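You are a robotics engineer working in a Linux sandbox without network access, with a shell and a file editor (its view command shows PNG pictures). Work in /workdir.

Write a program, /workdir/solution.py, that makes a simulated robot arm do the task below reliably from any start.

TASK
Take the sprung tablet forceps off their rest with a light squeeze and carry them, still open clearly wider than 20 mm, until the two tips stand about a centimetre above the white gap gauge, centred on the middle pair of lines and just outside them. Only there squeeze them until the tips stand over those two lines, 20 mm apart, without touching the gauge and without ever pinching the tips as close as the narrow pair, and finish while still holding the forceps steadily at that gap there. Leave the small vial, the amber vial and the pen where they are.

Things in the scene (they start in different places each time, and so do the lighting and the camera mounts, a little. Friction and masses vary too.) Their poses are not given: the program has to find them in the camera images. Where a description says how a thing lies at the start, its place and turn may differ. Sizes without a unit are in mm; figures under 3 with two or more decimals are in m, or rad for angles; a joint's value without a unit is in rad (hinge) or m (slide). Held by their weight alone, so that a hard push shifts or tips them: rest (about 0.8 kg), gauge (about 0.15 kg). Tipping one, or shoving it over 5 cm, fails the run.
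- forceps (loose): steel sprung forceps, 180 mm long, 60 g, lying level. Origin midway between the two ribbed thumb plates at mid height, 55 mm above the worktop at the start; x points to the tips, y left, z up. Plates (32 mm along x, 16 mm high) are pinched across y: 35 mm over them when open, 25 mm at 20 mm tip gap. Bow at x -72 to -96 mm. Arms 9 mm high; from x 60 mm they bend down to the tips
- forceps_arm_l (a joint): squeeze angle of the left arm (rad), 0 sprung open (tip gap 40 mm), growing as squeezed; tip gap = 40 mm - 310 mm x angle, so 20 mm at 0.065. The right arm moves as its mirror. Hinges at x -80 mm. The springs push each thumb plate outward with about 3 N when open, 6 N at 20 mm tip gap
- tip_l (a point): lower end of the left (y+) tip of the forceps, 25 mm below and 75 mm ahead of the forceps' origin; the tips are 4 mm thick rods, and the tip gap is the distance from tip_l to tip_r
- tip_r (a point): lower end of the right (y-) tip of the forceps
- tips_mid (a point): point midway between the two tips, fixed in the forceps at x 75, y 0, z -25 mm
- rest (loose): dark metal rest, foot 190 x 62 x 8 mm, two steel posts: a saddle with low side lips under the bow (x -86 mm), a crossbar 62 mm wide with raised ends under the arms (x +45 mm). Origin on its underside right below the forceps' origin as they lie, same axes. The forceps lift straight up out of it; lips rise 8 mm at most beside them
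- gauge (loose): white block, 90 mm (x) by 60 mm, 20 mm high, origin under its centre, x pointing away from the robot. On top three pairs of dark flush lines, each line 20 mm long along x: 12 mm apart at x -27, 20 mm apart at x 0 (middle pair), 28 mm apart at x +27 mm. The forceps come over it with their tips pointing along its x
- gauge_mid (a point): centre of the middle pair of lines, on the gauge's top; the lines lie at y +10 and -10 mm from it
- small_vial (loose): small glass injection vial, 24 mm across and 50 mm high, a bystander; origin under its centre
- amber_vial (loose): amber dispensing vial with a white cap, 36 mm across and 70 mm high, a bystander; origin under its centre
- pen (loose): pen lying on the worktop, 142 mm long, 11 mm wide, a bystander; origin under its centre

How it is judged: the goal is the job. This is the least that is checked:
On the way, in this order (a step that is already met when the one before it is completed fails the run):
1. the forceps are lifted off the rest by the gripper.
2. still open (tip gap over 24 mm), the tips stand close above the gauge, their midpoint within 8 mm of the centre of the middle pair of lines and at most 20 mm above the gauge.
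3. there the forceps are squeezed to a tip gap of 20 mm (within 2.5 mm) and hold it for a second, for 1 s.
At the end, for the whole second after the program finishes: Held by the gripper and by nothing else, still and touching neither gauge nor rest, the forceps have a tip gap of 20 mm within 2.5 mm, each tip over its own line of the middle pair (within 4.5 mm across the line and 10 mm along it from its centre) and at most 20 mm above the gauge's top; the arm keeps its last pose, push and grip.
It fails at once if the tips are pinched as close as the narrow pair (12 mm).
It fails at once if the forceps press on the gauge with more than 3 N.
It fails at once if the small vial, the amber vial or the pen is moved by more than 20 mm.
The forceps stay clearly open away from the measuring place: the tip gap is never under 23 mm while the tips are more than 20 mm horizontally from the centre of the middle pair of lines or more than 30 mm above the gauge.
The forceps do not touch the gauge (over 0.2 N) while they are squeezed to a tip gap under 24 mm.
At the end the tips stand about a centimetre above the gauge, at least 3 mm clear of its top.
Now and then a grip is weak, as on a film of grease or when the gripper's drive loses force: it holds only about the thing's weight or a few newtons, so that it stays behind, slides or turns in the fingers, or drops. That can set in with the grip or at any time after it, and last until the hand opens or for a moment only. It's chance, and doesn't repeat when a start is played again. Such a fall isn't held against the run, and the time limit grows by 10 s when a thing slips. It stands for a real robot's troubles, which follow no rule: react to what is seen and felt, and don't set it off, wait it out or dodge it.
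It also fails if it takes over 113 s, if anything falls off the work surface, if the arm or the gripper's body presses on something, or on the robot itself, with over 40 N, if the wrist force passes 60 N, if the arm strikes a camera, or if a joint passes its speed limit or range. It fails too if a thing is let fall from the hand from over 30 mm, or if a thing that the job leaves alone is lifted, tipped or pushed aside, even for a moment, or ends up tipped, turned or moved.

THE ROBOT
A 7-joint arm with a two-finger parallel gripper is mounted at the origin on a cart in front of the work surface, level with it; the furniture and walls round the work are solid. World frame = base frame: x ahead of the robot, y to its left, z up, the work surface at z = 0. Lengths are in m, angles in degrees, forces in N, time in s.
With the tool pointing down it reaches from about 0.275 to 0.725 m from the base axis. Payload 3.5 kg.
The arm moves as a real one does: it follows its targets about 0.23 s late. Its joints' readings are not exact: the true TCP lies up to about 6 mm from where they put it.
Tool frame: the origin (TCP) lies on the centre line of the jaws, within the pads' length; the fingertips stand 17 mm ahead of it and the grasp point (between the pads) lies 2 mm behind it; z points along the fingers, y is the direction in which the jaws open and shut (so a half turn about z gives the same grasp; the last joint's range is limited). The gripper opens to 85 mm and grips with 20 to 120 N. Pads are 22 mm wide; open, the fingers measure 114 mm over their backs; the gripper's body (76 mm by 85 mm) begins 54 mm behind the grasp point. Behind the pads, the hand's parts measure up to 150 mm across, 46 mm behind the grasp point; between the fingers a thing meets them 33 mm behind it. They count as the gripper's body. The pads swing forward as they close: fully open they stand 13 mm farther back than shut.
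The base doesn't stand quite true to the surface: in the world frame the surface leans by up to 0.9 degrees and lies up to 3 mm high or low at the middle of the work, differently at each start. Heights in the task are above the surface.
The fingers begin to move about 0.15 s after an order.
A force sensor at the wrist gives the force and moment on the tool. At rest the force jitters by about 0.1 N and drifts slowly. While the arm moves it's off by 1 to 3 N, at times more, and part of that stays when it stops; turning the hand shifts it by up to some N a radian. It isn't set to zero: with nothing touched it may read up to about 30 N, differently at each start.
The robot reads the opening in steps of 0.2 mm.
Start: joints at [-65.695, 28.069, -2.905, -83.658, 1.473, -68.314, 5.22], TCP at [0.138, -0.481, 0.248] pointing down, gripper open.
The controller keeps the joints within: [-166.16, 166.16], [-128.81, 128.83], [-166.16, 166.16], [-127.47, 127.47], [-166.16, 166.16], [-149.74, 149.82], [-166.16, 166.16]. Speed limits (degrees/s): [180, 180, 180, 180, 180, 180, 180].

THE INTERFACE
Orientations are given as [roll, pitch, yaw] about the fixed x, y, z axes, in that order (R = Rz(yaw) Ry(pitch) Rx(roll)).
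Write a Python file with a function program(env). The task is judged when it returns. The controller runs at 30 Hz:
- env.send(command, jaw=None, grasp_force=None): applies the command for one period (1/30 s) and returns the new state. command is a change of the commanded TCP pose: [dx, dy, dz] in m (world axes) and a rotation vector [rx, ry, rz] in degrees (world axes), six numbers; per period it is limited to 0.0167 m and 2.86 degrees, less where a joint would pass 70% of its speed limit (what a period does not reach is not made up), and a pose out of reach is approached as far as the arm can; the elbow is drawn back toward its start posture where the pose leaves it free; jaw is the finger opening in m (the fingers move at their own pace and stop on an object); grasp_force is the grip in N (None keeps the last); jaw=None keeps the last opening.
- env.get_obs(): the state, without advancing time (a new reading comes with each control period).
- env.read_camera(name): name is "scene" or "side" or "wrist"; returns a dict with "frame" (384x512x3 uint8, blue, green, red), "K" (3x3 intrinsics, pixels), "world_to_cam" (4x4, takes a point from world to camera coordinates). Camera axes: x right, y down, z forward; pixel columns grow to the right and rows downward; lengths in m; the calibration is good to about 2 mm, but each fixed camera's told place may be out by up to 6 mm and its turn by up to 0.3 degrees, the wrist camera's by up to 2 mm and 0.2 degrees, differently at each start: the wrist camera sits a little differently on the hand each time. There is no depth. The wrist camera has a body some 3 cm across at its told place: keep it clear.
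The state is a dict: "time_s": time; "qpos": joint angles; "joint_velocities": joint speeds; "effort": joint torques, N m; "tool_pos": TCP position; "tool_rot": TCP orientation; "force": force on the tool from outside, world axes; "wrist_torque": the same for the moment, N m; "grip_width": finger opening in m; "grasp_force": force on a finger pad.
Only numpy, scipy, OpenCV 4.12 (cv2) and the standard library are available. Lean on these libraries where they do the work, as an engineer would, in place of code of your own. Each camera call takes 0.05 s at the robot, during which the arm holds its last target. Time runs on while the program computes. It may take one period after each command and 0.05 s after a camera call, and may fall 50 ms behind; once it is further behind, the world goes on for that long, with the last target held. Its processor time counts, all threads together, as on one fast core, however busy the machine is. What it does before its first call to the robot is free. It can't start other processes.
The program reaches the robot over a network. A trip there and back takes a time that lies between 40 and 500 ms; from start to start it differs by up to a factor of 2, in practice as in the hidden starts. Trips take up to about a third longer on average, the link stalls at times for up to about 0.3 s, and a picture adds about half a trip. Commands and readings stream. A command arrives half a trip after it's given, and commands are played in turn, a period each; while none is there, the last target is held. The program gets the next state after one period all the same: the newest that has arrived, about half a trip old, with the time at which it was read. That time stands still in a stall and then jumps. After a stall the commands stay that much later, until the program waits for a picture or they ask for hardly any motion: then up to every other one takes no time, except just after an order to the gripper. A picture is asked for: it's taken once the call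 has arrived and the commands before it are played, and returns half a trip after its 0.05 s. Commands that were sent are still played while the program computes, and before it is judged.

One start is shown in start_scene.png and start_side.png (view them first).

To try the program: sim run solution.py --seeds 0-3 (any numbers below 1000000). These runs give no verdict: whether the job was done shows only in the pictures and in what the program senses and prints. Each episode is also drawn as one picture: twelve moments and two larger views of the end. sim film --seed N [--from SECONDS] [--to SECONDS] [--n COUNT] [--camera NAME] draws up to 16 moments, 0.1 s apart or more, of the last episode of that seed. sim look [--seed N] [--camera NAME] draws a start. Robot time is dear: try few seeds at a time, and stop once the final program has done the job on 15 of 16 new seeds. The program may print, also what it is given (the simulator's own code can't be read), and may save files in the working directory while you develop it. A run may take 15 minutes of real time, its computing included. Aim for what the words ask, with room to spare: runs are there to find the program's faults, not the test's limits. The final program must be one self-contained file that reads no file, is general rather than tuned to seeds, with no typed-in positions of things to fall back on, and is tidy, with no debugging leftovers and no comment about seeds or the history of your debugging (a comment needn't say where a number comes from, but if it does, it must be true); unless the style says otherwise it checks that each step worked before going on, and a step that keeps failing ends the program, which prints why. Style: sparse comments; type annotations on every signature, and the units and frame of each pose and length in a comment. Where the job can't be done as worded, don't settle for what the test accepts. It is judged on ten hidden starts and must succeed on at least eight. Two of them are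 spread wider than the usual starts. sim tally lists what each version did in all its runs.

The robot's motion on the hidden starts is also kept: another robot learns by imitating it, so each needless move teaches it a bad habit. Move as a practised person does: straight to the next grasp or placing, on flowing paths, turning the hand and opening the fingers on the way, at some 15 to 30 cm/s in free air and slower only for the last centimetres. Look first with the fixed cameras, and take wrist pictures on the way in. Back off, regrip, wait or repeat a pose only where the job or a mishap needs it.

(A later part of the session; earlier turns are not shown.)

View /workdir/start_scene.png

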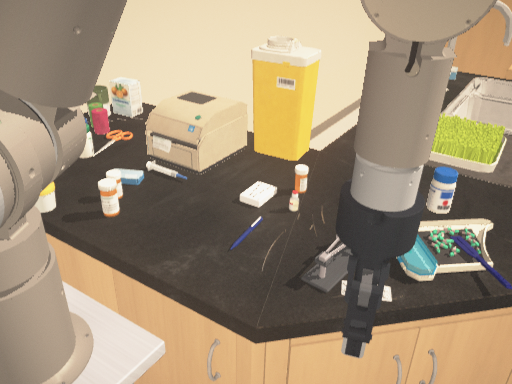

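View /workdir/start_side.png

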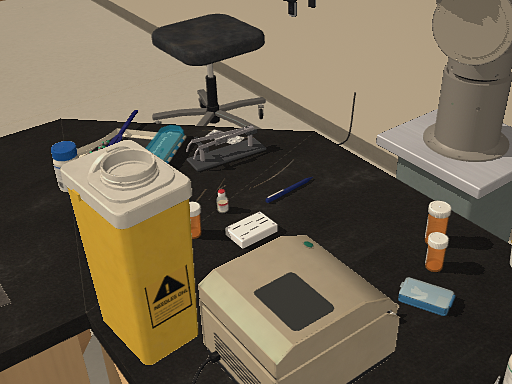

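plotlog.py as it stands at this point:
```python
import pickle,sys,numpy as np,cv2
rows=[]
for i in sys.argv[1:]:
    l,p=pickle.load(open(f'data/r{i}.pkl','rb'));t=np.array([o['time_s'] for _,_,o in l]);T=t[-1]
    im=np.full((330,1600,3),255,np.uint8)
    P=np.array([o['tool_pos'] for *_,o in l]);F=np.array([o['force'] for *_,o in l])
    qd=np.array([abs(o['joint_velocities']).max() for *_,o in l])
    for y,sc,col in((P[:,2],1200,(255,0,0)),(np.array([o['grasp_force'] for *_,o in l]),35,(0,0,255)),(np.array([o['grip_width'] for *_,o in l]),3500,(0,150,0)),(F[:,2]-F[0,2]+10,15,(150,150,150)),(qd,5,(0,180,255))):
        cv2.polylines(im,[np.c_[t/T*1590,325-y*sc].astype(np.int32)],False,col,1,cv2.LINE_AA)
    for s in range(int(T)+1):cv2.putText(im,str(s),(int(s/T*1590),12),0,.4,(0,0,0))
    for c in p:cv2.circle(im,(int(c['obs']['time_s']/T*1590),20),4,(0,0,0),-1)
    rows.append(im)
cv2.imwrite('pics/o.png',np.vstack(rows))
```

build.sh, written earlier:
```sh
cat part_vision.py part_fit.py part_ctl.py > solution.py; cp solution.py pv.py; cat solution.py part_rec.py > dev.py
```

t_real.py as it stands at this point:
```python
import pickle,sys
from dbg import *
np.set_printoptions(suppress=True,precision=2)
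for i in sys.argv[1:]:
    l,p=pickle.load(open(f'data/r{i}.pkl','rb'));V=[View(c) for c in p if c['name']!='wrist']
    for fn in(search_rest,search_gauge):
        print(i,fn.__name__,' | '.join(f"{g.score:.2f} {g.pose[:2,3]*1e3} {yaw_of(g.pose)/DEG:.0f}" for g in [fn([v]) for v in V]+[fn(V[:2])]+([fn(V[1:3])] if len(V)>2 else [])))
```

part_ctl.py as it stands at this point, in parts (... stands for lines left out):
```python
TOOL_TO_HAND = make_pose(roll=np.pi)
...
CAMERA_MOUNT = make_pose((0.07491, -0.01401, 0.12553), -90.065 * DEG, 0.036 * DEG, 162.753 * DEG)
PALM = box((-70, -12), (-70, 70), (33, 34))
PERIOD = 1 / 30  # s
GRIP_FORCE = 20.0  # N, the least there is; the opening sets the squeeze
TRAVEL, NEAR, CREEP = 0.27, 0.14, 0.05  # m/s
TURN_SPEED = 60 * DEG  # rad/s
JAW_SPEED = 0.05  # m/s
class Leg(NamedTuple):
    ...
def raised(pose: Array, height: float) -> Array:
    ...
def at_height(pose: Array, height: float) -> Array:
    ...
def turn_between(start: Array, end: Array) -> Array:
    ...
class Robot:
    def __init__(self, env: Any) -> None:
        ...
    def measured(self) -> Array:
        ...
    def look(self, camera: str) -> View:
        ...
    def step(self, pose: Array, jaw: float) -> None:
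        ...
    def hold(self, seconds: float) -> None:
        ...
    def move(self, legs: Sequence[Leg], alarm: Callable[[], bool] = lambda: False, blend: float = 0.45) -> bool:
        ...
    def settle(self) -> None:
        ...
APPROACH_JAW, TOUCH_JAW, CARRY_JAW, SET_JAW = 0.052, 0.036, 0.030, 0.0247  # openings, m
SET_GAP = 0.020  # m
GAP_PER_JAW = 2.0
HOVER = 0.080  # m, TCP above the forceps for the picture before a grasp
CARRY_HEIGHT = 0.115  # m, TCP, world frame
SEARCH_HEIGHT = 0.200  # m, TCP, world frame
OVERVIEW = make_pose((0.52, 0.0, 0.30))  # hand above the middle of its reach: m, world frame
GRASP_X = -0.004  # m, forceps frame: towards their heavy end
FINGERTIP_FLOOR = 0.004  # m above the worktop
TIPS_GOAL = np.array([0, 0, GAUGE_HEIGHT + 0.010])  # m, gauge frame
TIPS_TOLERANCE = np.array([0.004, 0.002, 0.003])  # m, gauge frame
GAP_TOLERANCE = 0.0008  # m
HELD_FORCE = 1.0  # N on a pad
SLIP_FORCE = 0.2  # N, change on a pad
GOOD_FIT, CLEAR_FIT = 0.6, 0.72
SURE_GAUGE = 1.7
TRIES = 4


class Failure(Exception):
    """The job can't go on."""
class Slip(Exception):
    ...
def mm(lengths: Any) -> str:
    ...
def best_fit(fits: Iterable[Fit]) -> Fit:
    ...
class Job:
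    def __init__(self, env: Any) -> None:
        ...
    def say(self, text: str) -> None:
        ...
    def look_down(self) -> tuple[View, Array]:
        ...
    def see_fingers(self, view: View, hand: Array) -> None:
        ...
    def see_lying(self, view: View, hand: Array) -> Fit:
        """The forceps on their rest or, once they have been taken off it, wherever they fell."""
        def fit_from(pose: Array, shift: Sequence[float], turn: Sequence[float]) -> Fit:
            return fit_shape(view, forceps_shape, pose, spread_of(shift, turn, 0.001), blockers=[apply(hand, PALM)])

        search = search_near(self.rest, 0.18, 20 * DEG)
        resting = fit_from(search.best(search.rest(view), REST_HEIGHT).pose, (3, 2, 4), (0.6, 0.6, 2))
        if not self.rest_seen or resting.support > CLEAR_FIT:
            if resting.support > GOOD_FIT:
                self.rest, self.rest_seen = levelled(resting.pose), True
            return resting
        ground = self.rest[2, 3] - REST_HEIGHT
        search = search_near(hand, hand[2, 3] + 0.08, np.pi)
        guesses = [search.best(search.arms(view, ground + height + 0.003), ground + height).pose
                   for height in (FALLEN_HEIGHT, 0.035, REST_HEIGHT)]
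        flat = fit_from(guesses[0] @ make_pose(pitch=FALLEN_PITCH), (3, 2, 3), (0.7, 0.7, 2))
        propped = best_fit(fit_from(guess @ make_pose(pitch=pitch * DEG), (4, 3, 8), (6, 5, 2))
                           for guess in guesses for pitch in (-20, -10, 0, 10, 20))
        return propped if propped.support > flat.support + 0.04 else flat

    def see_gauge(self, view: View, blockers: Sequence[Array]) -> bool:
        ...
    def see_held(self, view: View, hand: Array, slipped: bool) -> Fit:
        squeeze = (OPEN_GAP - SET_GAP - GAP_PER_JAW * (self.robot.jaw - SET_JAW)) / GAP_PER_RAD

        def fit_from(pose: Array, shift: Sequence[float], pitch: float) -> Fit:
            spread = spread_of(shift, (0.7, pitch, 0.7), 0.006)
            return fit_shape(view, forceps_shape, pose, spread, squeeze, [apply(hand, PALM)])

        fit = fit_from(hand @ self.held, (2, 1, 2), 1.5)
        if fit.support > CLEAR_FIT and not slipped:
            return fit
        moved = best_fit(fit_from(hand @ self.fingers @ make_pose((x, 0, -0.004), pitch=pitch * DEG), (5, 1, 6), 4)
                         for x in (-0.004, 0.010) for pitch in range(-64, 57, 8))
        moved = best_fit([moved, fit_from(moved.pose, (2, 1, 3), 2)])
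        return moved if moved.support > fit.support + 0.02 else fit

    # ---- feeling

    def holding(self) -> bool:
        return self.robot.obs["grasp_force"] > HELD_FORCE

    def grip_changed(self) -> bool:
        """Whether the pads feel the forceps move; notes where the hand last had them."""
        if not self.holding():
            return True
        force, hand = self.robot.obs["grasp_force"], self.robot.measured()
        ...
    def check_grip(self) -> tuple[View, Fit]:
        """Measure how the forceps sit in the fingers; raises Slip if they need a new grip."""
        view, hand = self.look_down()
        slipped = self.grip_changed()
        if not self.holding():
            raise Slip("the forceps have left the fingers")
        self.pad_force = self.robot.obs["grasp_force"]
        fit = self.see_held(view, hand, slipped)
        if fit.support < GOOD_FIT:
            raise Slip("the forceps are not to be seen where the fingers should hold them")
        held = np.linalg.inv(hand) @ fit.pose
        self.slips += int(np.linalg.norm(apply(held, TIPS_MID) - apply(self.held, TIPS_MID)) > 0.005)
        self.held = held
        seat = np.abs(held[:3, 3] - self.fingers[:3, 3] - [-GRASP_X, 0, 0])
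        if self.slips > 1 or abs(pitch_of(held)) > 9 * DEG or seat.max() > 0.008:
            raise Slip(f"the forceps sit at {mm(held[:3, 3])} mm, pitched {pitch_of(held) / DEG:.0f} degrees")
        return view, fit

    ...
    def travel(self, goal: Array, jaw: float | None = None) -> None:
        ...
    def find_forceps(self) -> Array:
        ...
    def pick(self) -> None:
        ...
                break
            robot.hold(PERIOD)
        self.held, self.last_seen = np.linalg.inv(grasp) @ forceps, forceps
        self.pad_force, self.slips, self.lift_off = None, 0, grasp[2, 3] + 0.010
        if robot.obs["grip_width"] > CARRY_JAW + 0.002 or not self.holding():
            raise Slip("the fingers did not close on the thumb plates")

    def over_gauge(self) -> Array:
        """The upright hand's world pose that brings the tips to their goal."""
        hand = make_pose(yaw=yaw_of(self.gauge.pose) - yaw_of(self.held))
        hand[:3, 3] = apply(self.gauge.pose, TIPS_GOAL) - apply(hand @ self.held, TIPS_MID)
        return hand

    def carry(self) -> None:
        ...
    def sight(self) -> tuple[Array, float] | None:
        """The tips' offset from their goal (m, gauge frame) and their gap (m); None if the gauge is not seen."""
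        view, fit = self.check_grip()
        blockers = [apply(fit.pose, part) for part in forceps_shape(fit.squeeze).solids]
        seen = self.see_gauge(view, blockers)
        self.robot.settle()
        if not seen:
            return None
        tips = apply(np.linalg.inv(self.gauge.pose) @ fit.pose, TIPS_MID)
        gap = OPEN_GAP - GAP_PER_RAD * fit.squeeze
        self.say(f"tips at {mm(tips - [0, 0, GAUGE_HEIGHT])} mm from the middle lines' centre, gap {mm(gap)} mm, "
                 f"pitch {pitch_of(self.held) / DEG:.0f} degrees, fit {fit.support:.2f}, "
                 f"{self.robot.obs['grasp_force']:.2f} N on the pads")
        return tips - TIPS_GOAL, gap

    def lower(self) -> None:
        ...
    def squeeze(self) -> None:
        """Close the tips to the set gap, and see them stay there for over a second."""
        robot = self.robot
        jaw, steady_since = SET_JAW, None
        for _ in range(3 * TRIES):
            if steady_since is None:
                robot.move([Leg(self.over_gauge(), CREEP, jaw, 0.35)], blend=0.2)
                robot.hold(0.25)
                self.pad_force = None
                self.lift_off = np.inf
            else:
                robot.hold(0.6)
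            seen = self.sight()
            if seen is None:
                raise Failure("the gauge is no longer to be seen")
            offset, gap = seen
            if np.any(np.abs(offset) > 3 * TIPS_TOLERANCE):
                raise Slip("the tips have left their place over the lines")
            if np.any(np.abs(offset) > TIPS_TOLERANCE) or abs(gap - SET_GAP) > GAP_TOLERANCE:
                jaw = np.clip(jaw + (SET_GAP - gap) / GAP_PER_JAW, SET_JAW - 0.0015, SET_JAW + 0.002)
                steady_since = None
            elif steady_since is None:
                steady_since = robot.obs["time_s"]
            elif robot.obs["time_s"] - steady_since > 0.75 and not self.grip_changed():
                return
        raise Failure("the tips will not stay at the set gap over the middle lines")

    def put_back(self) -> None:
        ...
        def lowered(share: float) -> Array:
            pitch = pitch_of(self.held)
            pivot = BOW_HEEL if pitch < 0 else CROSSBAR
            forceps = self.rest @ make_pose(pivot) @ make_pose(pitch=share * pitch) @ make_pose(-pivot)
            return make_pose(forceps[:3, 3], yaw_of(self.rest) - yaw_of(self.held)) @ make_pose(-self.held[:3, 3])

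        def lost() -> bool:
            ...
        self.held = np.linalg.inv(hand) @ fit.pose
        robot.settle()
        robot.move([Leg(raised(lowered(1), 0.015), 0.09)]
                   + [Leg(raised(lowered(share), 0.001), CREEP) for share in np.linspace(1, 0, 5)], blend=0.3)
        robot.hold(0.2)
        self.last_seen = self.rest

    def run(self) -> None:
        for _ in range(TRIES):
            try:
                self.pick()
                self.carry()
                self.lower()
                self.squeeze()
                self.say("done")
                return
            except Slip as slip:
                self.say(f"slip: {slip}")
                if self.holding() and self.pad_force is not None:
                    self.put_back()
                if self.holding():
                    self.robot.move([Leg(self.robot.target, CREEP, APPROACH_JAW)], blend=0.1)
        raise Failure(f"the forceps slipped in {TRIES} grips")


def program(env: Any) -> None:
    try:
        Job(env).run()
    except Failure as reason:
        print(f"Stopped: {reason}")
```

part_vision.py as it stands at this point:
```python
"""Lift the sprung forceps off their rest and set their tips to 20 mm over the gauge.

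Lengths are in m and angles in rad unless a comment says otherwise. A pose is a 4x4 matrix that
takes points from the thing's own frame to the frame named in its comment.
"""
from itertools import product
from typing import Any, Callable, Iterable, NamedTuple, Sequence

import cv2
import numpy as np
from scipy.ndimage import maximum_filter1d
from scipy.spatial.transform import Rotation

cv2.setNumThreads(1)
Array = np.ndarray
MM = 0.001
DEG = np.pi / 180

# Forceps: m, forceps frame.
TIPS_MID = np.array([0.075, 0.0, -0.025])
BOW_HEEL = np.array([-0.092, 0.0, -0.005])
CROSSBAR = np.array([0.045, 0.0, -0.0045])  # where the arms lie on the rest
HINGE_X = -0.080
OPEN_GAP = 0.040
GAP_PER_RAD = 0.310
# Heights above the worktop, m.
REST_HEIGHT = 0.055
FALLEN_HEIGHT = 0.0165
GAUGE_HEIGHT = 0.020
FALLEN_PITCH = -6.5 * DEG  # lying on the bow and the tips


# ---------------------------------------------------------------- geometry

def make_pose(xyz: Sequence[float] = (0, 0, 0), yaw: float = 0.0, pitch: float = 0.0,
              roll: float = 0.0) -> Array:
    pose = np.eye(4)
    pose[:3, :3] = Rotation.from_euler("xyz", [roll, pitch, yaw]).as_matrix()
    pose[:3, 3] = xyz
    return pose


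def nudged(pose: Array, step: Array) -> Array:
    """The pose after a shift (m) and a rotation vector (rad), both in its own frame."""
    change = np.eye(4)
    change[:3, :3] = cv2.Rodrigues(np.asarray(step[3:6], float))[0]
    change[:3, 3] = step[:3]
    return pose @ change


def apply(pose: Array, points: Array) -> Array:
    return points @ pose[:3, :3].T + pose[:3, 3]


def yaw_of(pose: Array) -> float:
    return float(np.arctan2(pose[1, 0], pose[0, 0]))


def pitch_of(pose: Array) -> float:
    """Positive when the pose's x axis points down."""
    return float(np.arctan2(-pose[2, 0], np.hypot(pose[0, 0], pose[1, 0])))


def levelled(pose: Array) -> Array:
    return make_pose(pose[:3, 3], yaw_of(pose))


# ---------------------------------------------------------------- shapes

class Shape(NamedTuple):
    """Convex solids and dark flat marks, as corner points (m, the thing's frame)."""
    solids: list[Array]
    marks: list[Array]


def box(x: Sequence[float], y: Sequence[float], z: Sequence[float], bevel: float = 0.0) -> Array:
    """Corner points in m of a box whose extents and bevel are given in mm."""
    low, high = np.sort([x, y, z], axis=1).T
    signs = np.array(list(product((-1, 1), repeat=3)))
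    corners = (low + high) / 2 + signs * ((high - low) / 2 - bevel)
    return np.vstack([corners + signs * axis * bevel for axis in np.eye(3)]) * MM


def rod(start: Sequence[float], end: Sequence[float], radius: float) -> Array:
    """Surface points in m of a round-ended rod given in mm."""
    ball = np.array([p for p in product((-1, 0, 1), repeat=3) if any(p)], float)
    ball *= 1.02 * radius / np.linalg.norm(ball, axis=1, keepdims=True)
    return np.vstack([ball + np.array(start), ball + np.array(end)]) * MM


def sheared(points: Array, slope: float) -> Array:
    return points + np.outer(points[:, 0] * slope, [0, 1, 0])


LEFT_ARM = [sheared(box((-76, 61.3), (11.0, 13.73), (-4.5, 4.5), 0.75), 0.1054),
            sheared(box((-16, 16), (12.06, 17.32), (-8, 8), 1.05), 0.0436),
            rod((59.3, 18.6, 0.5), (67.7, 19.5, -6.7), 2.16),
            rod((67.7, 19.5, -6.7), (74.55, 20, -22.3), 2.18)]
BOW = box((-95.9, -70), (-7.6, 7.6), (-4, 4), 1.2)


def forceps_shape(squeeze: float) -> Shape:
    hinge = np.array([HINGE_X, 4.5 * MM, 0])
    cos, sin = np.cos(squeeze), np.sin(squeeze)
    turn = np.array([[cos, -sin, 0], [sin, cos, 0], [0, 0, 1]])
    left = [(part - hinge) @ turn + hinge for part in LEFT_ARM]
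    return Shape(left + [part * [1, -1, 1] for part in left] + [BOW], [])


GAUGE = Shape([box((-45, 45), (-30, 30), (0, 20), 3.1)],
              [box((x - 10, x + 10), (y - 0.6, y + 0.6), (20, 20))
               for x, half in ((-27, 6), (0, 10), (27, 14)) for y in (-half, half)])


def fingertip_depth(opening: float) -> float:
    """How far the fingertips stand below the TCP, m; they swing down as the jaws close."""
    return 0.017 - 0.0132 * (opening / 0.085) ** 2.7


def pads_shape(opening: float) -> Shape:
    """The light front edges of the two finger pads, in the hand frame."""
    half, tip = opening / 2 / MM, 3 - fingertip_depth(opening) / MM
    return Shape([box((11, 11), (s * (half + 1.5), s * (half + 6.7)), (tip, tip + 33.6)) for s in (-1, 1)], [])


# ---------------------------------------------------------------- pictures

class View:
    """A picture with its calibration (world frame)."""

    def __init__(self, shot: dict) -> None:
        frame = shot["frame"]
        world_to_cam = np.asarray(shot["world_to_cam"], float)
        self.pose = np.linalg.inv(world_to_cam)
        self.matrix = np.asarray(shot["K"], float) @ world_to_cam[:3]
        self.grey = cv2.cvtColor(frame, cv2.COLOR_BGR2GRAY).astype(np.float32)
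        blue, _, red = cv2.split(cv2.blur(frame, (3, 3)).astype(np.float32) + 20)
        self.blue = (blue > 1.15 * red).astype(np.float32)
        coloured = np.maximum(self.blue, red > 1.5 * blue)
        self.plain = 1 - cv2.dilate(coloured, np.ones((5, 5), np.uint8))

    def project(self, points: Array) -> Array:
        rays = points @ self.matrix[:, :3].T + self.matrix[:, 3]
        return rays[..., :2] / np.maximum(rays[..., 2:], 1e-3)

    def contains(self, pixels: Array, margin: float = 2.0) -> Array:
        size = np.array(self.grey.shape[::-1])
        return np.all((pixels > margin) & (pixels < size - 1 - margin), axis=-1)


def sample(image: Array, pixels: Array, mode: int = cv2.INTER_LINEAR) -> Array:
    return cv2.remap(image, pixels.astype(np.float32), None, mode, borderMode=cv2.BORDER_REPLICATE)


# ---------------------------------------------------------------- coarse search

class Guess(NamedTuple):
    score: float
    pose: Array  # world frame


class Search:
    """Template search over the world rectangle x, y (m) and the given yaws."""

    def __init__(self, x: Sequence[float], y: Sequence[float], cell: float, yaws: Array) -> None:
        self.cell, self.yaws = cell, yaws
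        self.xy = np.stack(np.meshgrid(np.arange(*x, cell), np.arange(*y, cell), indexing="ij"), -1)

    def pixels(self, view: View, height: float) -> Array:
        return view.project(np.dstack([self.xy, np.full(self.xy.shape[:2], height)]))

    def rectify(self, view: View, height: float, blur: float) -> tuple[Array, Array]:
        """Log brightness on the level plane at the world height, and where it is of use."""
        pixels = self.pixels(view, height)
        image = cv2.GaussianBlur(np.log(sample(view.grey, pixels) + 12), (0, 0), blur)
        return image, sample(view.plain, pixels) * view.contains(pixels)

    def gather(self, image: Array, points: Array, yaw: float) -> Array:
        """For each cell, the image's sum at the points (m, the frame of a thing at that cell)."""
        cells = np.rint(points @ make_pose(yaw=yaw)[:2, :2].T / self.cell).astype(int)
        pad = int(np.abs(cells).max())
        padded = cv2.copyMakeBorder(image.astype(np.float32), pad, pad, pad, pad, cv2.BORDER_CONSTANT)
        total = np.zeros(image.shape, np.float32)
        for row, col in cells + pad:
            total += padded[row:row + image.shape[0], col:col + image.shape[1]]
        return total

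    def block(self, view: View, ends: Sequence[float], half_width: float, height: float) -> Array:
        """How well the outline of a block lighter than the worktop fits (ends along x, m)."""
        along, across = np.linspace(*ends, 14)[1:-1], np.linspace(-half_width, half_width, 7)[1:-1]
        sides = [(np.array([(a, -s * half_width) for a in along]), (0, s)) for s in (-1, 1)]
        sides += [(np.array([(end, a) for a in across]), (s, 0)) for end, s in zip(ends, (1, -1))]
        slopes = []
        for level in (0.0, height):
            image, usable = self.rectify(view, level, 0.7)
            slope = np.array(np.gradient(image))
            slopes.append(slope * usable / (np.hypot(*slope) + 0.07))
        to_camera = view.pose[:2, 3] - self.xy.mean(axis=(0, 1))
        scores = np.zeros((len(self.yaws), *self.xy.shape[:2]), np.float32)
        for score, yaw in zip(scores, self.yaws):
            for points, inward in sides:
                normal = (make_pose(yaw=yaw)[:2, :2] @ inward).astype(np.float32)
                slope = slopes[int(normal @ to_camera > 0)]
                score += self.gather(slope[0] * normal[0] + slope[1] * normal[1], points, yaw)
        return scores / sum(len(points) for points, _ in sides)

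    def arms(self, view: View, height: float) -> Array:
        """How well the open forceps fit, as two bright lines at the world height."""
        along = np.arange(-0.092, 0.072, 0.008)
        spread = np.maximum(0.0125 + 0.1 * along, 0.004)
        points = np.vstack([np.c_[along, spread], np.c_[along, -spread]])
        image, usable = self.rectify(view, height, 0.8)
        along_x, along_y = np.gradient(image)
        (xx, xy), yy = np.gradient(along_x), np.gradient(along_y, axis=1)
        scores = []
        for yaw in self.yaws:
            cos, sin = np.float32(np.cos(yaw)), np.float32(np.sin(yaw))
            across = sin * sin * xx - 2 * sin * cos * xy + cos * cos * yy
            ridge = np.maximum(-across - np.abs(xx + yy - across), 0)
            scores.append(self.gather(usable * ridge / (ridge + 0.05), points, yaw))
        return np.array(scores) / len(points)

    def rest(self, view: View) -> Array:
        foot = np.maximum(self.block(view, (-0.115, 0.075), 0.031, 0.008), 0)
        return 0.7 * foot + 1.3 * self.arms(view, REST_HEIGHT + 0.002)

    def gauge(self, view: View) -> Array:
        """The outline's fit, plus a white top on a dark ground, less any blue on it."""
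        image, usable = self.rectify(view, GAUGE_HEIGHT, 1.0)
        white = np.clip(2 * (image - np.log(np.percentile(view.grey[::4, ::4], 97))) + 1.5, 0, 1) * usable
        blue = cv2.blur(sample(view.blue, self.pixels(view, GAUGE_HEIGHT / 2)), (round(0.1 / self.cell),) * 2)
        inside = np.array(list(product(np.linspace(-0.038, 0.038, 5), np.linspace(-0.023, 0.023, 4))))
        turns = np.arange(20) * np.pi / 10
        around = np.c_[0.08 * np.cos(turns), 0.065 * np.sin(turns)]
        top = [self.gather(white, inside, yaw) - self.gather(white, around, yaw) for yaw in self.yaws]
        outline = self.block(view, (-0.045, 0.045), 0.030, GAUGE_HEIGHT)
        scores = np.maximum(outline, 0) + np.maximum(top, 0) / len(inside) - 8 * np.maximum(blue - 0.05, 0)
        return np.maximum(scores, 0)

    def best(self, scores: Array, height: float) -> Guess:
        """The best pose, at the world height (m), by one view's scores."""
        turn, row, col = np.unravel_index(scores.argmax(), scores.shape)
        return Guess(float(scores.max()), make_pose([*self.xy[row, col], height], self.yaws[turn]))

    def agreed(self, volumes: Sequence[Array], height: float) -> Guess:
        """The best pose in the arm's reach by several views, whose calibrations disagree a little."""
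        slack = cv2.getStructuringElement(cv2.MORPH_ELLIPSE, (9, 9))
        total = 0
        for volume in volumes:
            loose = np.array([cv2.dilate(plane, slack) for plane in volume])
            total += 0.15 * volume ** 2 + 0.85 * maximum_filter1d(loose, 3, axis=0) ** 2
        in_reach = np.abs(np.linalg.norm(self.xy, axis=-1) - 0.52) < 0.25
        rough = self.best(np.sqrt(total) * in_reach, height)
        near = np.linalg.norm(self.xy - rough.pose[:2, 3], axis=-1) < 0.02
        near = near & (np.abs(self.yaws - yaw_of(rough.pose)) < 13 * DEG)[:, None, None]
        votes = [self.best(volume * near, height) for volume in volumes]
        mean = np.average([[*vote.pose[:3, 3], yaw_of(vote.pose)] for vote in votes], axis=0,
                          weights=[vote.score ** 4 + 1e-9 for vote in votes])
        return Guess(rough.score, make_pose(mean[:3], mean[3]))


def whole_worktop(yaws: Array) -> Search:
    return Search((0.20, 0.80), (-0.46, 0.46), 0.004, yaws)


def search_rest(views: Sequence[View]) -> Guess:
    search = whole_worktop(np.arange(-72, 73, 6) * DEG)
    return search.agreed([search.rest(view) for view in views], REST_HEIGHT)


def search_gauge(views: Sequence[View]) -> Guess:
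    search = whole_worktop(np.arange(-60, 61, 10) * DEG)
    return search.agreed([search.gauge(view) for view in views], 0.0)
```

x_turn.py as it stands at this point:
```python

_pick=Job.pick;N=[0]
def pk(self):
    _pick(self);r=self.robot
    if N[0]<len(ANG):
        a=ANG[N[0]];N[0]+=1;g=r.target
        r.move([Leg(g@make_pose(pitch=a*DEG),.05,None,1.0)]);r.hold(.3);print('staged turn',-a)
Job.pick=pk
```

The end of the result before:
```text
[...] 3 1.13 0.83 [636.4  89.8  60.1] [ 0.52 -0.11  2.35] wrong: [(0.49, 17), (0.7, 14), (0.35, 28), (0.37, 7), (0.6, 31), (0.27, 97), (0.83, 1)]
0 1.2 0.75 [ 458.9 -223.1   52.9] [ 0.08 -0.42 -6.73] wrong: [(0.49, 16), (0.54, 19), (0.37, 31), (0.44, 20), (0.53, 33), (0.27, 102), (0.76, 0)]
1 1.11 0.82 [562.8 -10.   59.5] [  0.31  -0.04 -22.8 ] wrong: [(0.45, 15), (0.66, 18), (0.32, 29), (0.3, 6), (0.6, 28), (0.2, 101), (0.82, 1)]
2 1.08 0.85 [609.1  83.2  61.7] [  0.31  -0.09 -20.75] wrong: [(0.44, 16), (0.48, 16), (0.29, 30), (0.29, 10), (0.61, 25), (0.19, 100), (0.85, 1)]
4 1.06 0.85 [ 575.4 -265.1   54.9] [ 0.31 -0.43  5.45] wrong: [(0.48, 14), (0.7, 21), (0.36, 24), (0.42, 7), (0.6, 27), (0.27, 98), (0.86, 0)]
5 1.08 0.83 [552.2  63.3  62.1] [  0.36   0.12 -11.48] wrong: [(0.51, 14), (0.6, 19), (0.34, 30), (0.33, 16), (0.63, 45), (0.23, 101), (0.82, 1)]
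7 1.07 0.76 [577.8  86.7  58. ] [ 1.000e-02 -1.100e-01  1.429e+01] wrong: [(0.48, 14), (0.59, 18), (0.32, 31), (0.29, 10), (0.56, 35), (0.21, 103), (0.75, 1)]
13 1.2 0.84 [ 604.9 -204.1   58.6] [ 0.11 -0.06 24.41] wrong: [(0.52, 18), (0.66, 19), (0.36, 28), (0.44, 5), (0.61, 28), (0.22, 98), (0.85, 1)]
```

```bash
cd /workdir; python plotlog.py 9 10; python -c "
import pickle,numpy as np
l,p=pickle.load(open('data/r9.pkl','rb'))
print([(round(o['tool_rot'][1]),round(o['grasp_force'],2)) for c,j,o in l if 6.5<o['time_s']<11][::4])"; sim film --seed 1 --from 12 --to 21 --n 12 --camera side
```

View /workdir/pics/o.png

```text
[(0, 0.0), (0, 0.41), (0, 4.04), (0, 4.77), (0, 4.69), (0, 4.7), (0, 4.7), (0, 4.7), (0, 4.63), (1, 3.93), (3, 3.95), (6, 4.2), (9, 4.27), (13, 4.27), (16, 4.18), (19, 4.23), (22, 4.45), (24, 4.61), (25, 4.6), (25, 4.57), (25, 4.33), (25, 3.95), (22, 4.0), (17, 4.0), (11, 4.0), (5, 4.0), (2, 3.99), (1, 3.99), (0, 3.99), (0, 3.99)]
picture: /workdir/pics/part_0_1.png
```

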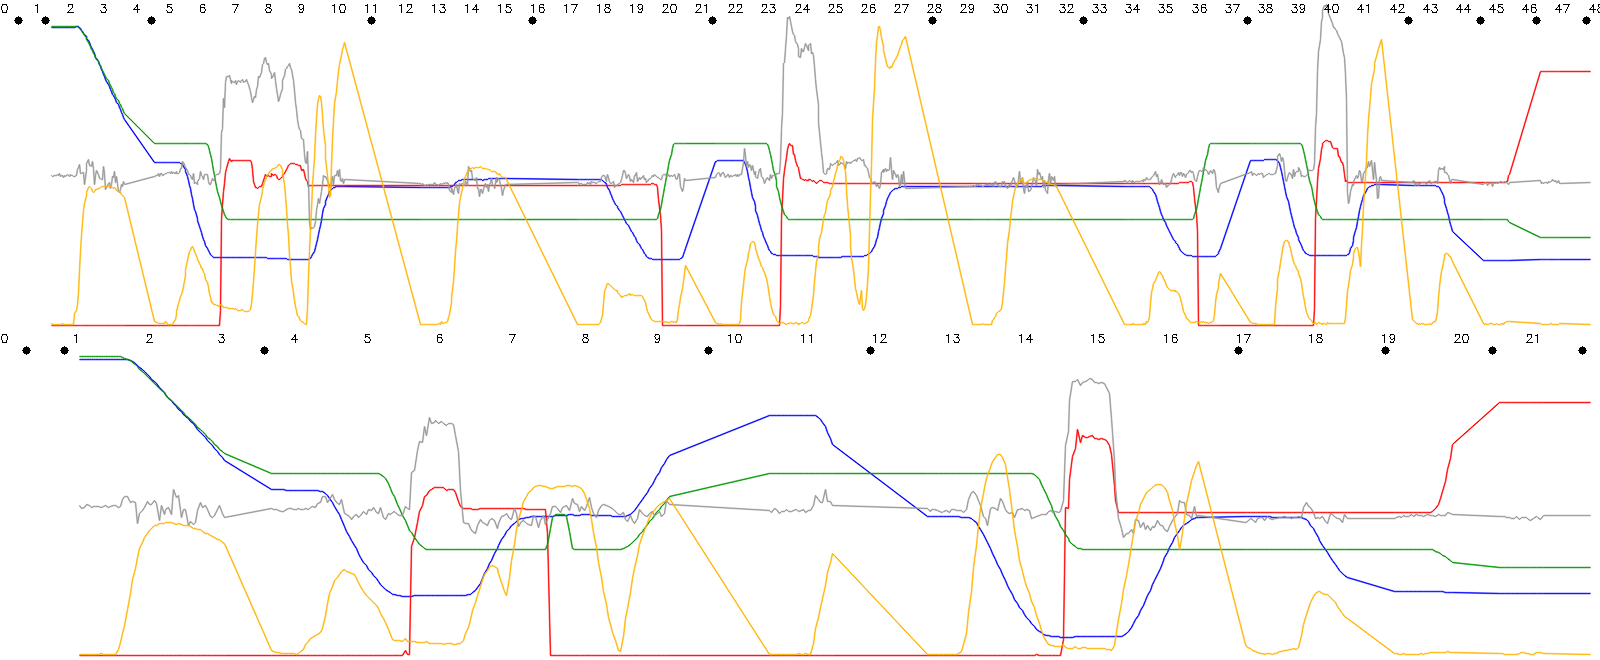

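```bash
cd /workdir; python -c "
import pickle,numpy as np
for i in (0,1,2,3,4,5,6,7,8,11,12,13):
  l,p=pickle.load(open(f'data/r{i}.pkl','rb'))
  k=[j for j,(c,jw,o) in enumerate(l) if o['grip_width']<.0303][0];z0=l[k][2]['tool_pos'][2]
  k=[j for j in range(k,len(l)) if l[j][2]['tool_pos'][2]>z0+.01][0]
  F=np.array([o['grasp_force'] for c,j,o in l[k:] if j>.02999]);print(i,(F-F[0]).min().round(3),(F-F[0]).max().round(3))
"
python - <<'E'
s=open('part_ctl.py').read()
def rep(a,b):
    global s
    assert s.count(a)==1,a
    s=s.replace(a,b)
rep("TIPS_GOAL = np.array([0, 0, GAUGE_HEIGHT + 0.010])  # m, gauge frame\n","# m, gauge frame; the pictures put the tips about 1.4 mm higher than they are\nTIPS_GOAL = np.array([0, 0, GAUGE_HEIGHT + 0.0114])\n")
rep("HELD_FORCE = 1.0 ","HELD_FORCE = 0.2 ")
rep("SLIP_FORCE = 0.2 ","SLIP_FORCE = 0.05 ")
rep("GOOD_FIT, CLEAR_FIT = 0.6, 0.72","JAW_TOLERANCE = 0.002  # m\nGOOD_FIT, CLEAR_FIT = 0.6, 0.72")
rep('''        flat = fit_from(guesses[0] @ make_pose(pitch=FALLEN_PITCH), (3, 2, 3), (0.7, 0.7, 2))
''','''        flat = best_fit(fit_from(guesses[0] @ make_pose((x, 0, 0), pitch=FALLEN_PITCH), (3, 2, 3), (0.7, 0.7, 2))
                        for x in (-0.012, 0, 0.012))
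''')
rep('''        return propped if propped.support > flat.support + 0.04 else flat
''','''        return best_fit([resting, propped if propped.support > flat.support + 0.04 else flat])
''')
rep('''(self.robot.jaw - SET_JAW)) / GAP_PER_RAD
''','''(opening - SET_JAW)) / GAP_PER_RAD
''')
rep("        squeeze = (OPEN_GAP","        opening = min(self.robot.obs[\"grip_width\"], PLATES_WIDTH)\n        squeeze = (OPEN_GAP")
rep('''    def holding(self) -> bool:
        return self.robot.obs["grasp_force"] > HELD_FORCE
''','''    def jaws_short(self) -> bool:
        """Whether the fingers stand wider than they were told to."""
        return self.robot.obs["grip_width"] > self.robot.jaw + JAW_TOLERANCE

    def holding(self) -> bool:
        return self.robot.obs["grasp_force"] > HELD_FORCE or self.jaws_short()
''')
rep('''        self.pad_force = self.robot.obs["grasp_force"]
        fit = self.see_held(view, hand, slipped)
        if fit''','''        self.pad_force = self.robot.obs["grasp_force"]
        fit = self.see_held(view, hand, slipped)
        self.robot.settle()
        if self.jaws_short():
            raise Slip("the fingers have given way")
        if fit''')
rep('''        seat = np.abs(held[:3, 3] - self.fingers[:3, 3] - [-GRASP_X, 0, 0])
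        if self.slips > 1 or abs(pitch_of(held)) > 9 * DEG or seat.max() > 0.008:''','''        seat = np.abs(held[:3, 3] - self.fingers[:3, 3] + [GRASP_X, 0, 0])
        if self.slips > 1 or abs(pitch_of(held)) > 9 * DEG or np.any(seat > SEAT_TOLERANCE):''')
rep("GAP_TOLERANCE = 0.0008","SEAT_TOLERANCE = np.array([0.008, 0.005, 0.010])  # m, hand frame: thumb plates on the pads\nGAP_TOLERANCE = 0.0008")
rep('''        seen = self.see_gauge(view, blockers)
        self.robot.settle()
        if not seen:
''','''        if not self.see_gauge(view, blockers):
''')
i=s.index("    def pick(");j=s.index("    def over_gauge")
s=s[:i]+'''    def pick(self) -> bool:
        """Take the forceps by their thumb plates; False if the fingers don't feel them."""
        robot = self.robot
        forceps = self.find_forceps()
        pitch = np.clip(pitch_of(forceps), -15 * DEG, 15 * DEG)
        pads = make_pose(apply(forceps, np.array([GRASP_X, 0, 0])), yaw_of(forceps), pitch)
        ground = min(forceps[2, 3] - FALLEN_HEIGHT, self.rest[2, 3] - REST_HEIGHT + 0.005)
        lowest = ground + FINGERTIP_FLOOR + fingertip_depth(TOUCH_JAW)
        grasp = at_height(pads, max(pads[2, 3], lowest)) @ np.linalg.inv(self.fingers)
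        # The hand rises a little as it closes, or the swinging pads would press the forceps down.
        robot.move([Leg(raised(grasp, 0.028), NEAR), Leg(raised(grasp, -0.001), 0.08),
                    Leg(grasp, CREEP, TOUCH_JAW), Leg(raised(grasp, 0.0025), CREEP, CARRY_JAW, 0.2)], blend=0.3)
        for _ in range(45):
            if not self.jaws_short():
                break
            robot.hold(PERIOD)
        self.held, self.last_seen = np.linalg.inv(grasp) @ forceps, forceps
        self.pad_force, self.slips, self.lift_off = None, 0, grasp[2, 3] + 0.012
        return self.holding() and not self.jaws_short()

'''+s[j:]
rep('''                self.pad_force = None
                self.lift_off = np.inf
''','''                self.pad_force = None
''')
rep('''            forceps = self.rest @ make_pose(pivot) @ make_pose(pitch=share * pitch) @ make_pose(-pivot)
''','''            forceps = self.rest @ make_pose(pivot + [0.005 * share * (pitch < 0), 0, 0], pitch=share * pitch)
            forceps = forceps @ make_pose(-pivot)
''')
i=s.index("    def run(");j=s.index("def program")
s=s[:i]+'''    def run(self) -> None:
        for _ in range(TRIES):
            if self.pick():
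                try:
                    self.carry()
                    self.lower()
                    self.squeeze()
                    self.say("done")
                    return
                except Slip as slip:
                    self.say(f"slip: {slip}")
                if self.holding():
                    self.put_back()
            else:
                self.say("the fingers did not close on the thumb plates")
            self.robot.move([Leg(self.robot.target, CREEP, TOUCH_JAW + 0.006)], blend=0.1)
        raise Failure(f"none of {TRIES} grips held the forceps")


'''+s[j:]
open('part_ctl.py','w').write(s)
s=open('part_vision.py').read()
rep("OPEN_GAP = 0.040\n","OPEN_GAP = 0.040\nPLATES_WIDTH = 0.035  # when open\n")
open('part_vision.py','w').write(s)
E
bash build.sh
cat > x_drop2.py <<'E'

_sq=Job.squeeze;DONE=[0]
def sq(self):
    if not DONE[0]:
        DONE[0]=1;r=self.robot
        for _ in range(8): r.obs=r.env.send([0]*6,jaw=.040)
        r.hold(.2);print('staged drop on gauge')
    _sq(self)
Job.squeeze=sq
E
(cat dev.py; echo "ANG=[47]"; cat x_turn.py) > d2.py; (cat dev.py; echo "DROP_AT=14"; cat x_drop.py) > d3.py; cat dev.py x_drop2.py > d4.py
sim run d2.py --seeds 14; sim run d3.py --seeds 12; sim run d4.py --seeds 13
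```

```text
0 -0.006 0.004
1 -0.008 0.002
2 -0.005 0.006
3 -0.002 0.003
4 -0.002 0.001
5 -0.004 0.0
6 -0.001 0.003
7 -0.003 0.001
8 -0.004 0.0
11 -0.002 0.002
12 -0.01 0.0
13 -0.002 0.002
seed 14: ran (22.53 s, 0.47 s of it while the program computed)
  peaks (forces smoothed over 0.04 s; joint_speed as a share of its limit): {'wrist_N': 7.6, 'joint_speed': 0.34}
  printed:
      4.3 s  forceps at 458.3 -131.3 56.4 mm, yaw 32, pitch -0 degrees, fit 0.85
    staged turn -47
      7.9 s  the fingers did not close on the thumb plates
     10.7 s  forceps at 460.0 -131.0 56.8 mm, yaw 31, pitch -0 degrees, fit 0.82
     12.6 s  the fingers did not close on the thumb plates
     14.7 s  forceps at 460.4 -131.0 57.2 mm, yaw 30, pitch -0 degrees, fit 0.84
     16.6 s  the fingers did not close on the thumb plates
     18.6 s  forceps at 459.7 -131.2 57.1 mm, yaw 30, pitch -0 degrees, fit 0.85
     20.5 s  the fingers did not close on the thumb plates
    Stopped: none of 4 grips held the forceps
    saved 14
seed 14 drawn, picture: /workdir/pics/film_19_14.png
1 run
seed 12: ran (22.23 s, 0.4 s of it while the program computed)
  peaks (forces smoothed over 0.04 s; joint_speed as a share of its limit): {'wrist_N': 3.74, 'joint_speed': 0.22}
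  printed:
      4.7 s  forceps at 483.8 -196.3 59.1 mm, yaw -2, pitch -0 degrees, fit 0.79
      8.2 s  slip: the forceps have left the fingers
     10.6 s  forceps at 485.2 -195.1 60.6 mm, yaw -3, pitch -1 degrees, fit 0.86
     15.3 s  tips at -2.1 -13.1 68.2 mm from the middle lines' centre, gap 30.9 mm, pitch -0 degrees, fit 0.90, 4.06 N on the pads
     17.3 s  tips at -0.3 1.7 12.1 mm from the middle lines' centre, gap 30.7 mm, pitch -1 degrees, fit 0.86, 4.06 N on the pads
     19.0 s  tips at -0.5 -0.4 10.6 mm from the middle lines' centre, gap 20.5 mm, pitch -1 degrees, fit 0.86, 7.19 N on the pads
     20.4 s  tips at -0.2 -0.2 11.3 mm from the middle lines' centre, gap 20.5 mm, pitch -1 degrees, fit 0.87, 7.19 N on the pads
     20.4 s  done
    saved 15
seed 12 drawn, picture: /workdir/pics/film_20_12.png
1 run
seed 13: ran (29.92 s, 2.33 s of it while the program computed)
  peaks (forces smoothed over 0.04 s; joint_speed as a share of its limit): {'wrist_N': 2.13, 'joint_speed': 0.34}
  printed:
      4.8 s  forceps at 541.7 -144.6 57.8 mm, yaw -2, pitch 0 degrees, fit 0.85
      9.2 s  tips at 7.9 -7.8 70.3 mm from the middle lines' centre, gap 31.0 mm, pitch -0 degrees, fit 0.84, 4.09 N on the pads
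     11.1 s  tips at 0.4 0.0 12.4 mm from the middle lines' centre, gap 30.6 mm, pitch -0 degrees, fit 0.85, 4.09 N on the pads
    staged drop on gauge
     13.1 s  slip: the forceps have left the fingers
     16.6 s  forceps at 532.2 2.7 31.7 mm, yaw -22, pitch -13 degrees, fit 0.86
     19.0 s  forceps at 532.0 2.6 30.8 mm, yaw -22, pitch -13 degrees, fit 0.84
     23.2 s  tips at -0.6 -1.7 63.7 mm from the middle lines' centre, gap 30.9 mm, pitch -0 degrees, fit 0.88, 4.04 N on the pads
     25.2 s  tips at 0.8 0.3 13.0 mm from the middle lines' centre, gap 30.7 mm, pitch -1 degrees, fit 0.86, 4.04 N on the pads
     26.8 s  tips at 0.1 -0.2 11.8 mm from the middle lines' centre, gap 20.3 mm, pitch -1 degrees, fit 0.85, 7.17 N on the pads
     28.2 s  tips at -0.6 -0.1 10.8 mm from the middle lines' centre, gap 20.4 mm, pitch -1 degrees, fit 0.84, 7.17 N on the pads
     28.2 s  done
    saved 16
seed 13 drawn, picture: /workdir/pics/film_21_13.png
1 run
```

```bash
cd /workdir; sed -i 's/^Job.pick=pk/    return True\nJob.pick=pk/' x_turn.py; (cat dev.py; echo "ANG=[47]"; cat x_turn.py) > d2.py; sim run d2.py --seeds 14; python plotlog.py 15 16 17
```

View /workdir/pics/o.png

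```text
seed 14: ran (31.27 s, 3.34 s of it while the program computed)
  peaks (forces smoothed over 0.04 s; joint_speed as a share of its limit): {'wrist_N': 7.6, 'joint_speed': 0.34}
  printed:
      4.3 s  forceps at 458.3 -131.3 56.5 mm, yaw 32, pitch -0 degrees, fit 0.85
    staged turn -47
     11.8 s  slip: the forceps sit at 0.3 -1.3 3.3 mm, pitched -42 degrees
     20.6 s  forceps at 453.5 -133.5 58.8 mm, yaw 30, pitch 1 degrees, fit 0.77
     25.0 s  tips at -2.8 -0.4 70.0 mm from the middle lines' centre, gap 30.9 mm, pitch 0 degrees, fit 0.87, 4.16 N on the pads
     26.9 s  tips at 0.4 1.4 11.7 mm from the middle lines' centre, gap 30.9 mm, pitch 1 degrees, fit 0.88, 4.16 N on the pads
     28.4 s  tips at -0.3 -0.1 10.8 mm from the middle lines' centre, gap 20.4 mm, pitch 1 degrees, fit 0.87, 7.47 N on the pads
     29.6 s  tips at -0.2 -0.1 11.0 mm from the middle lines' centre, gap 20.4 mm, pitch 1 degrees, fit 0.87, 7.47 N on the pads
     29.6 s  done
    saved 17
seed 14 drawn, picture: /workdir/pics/film_22_14.png
1 run
```

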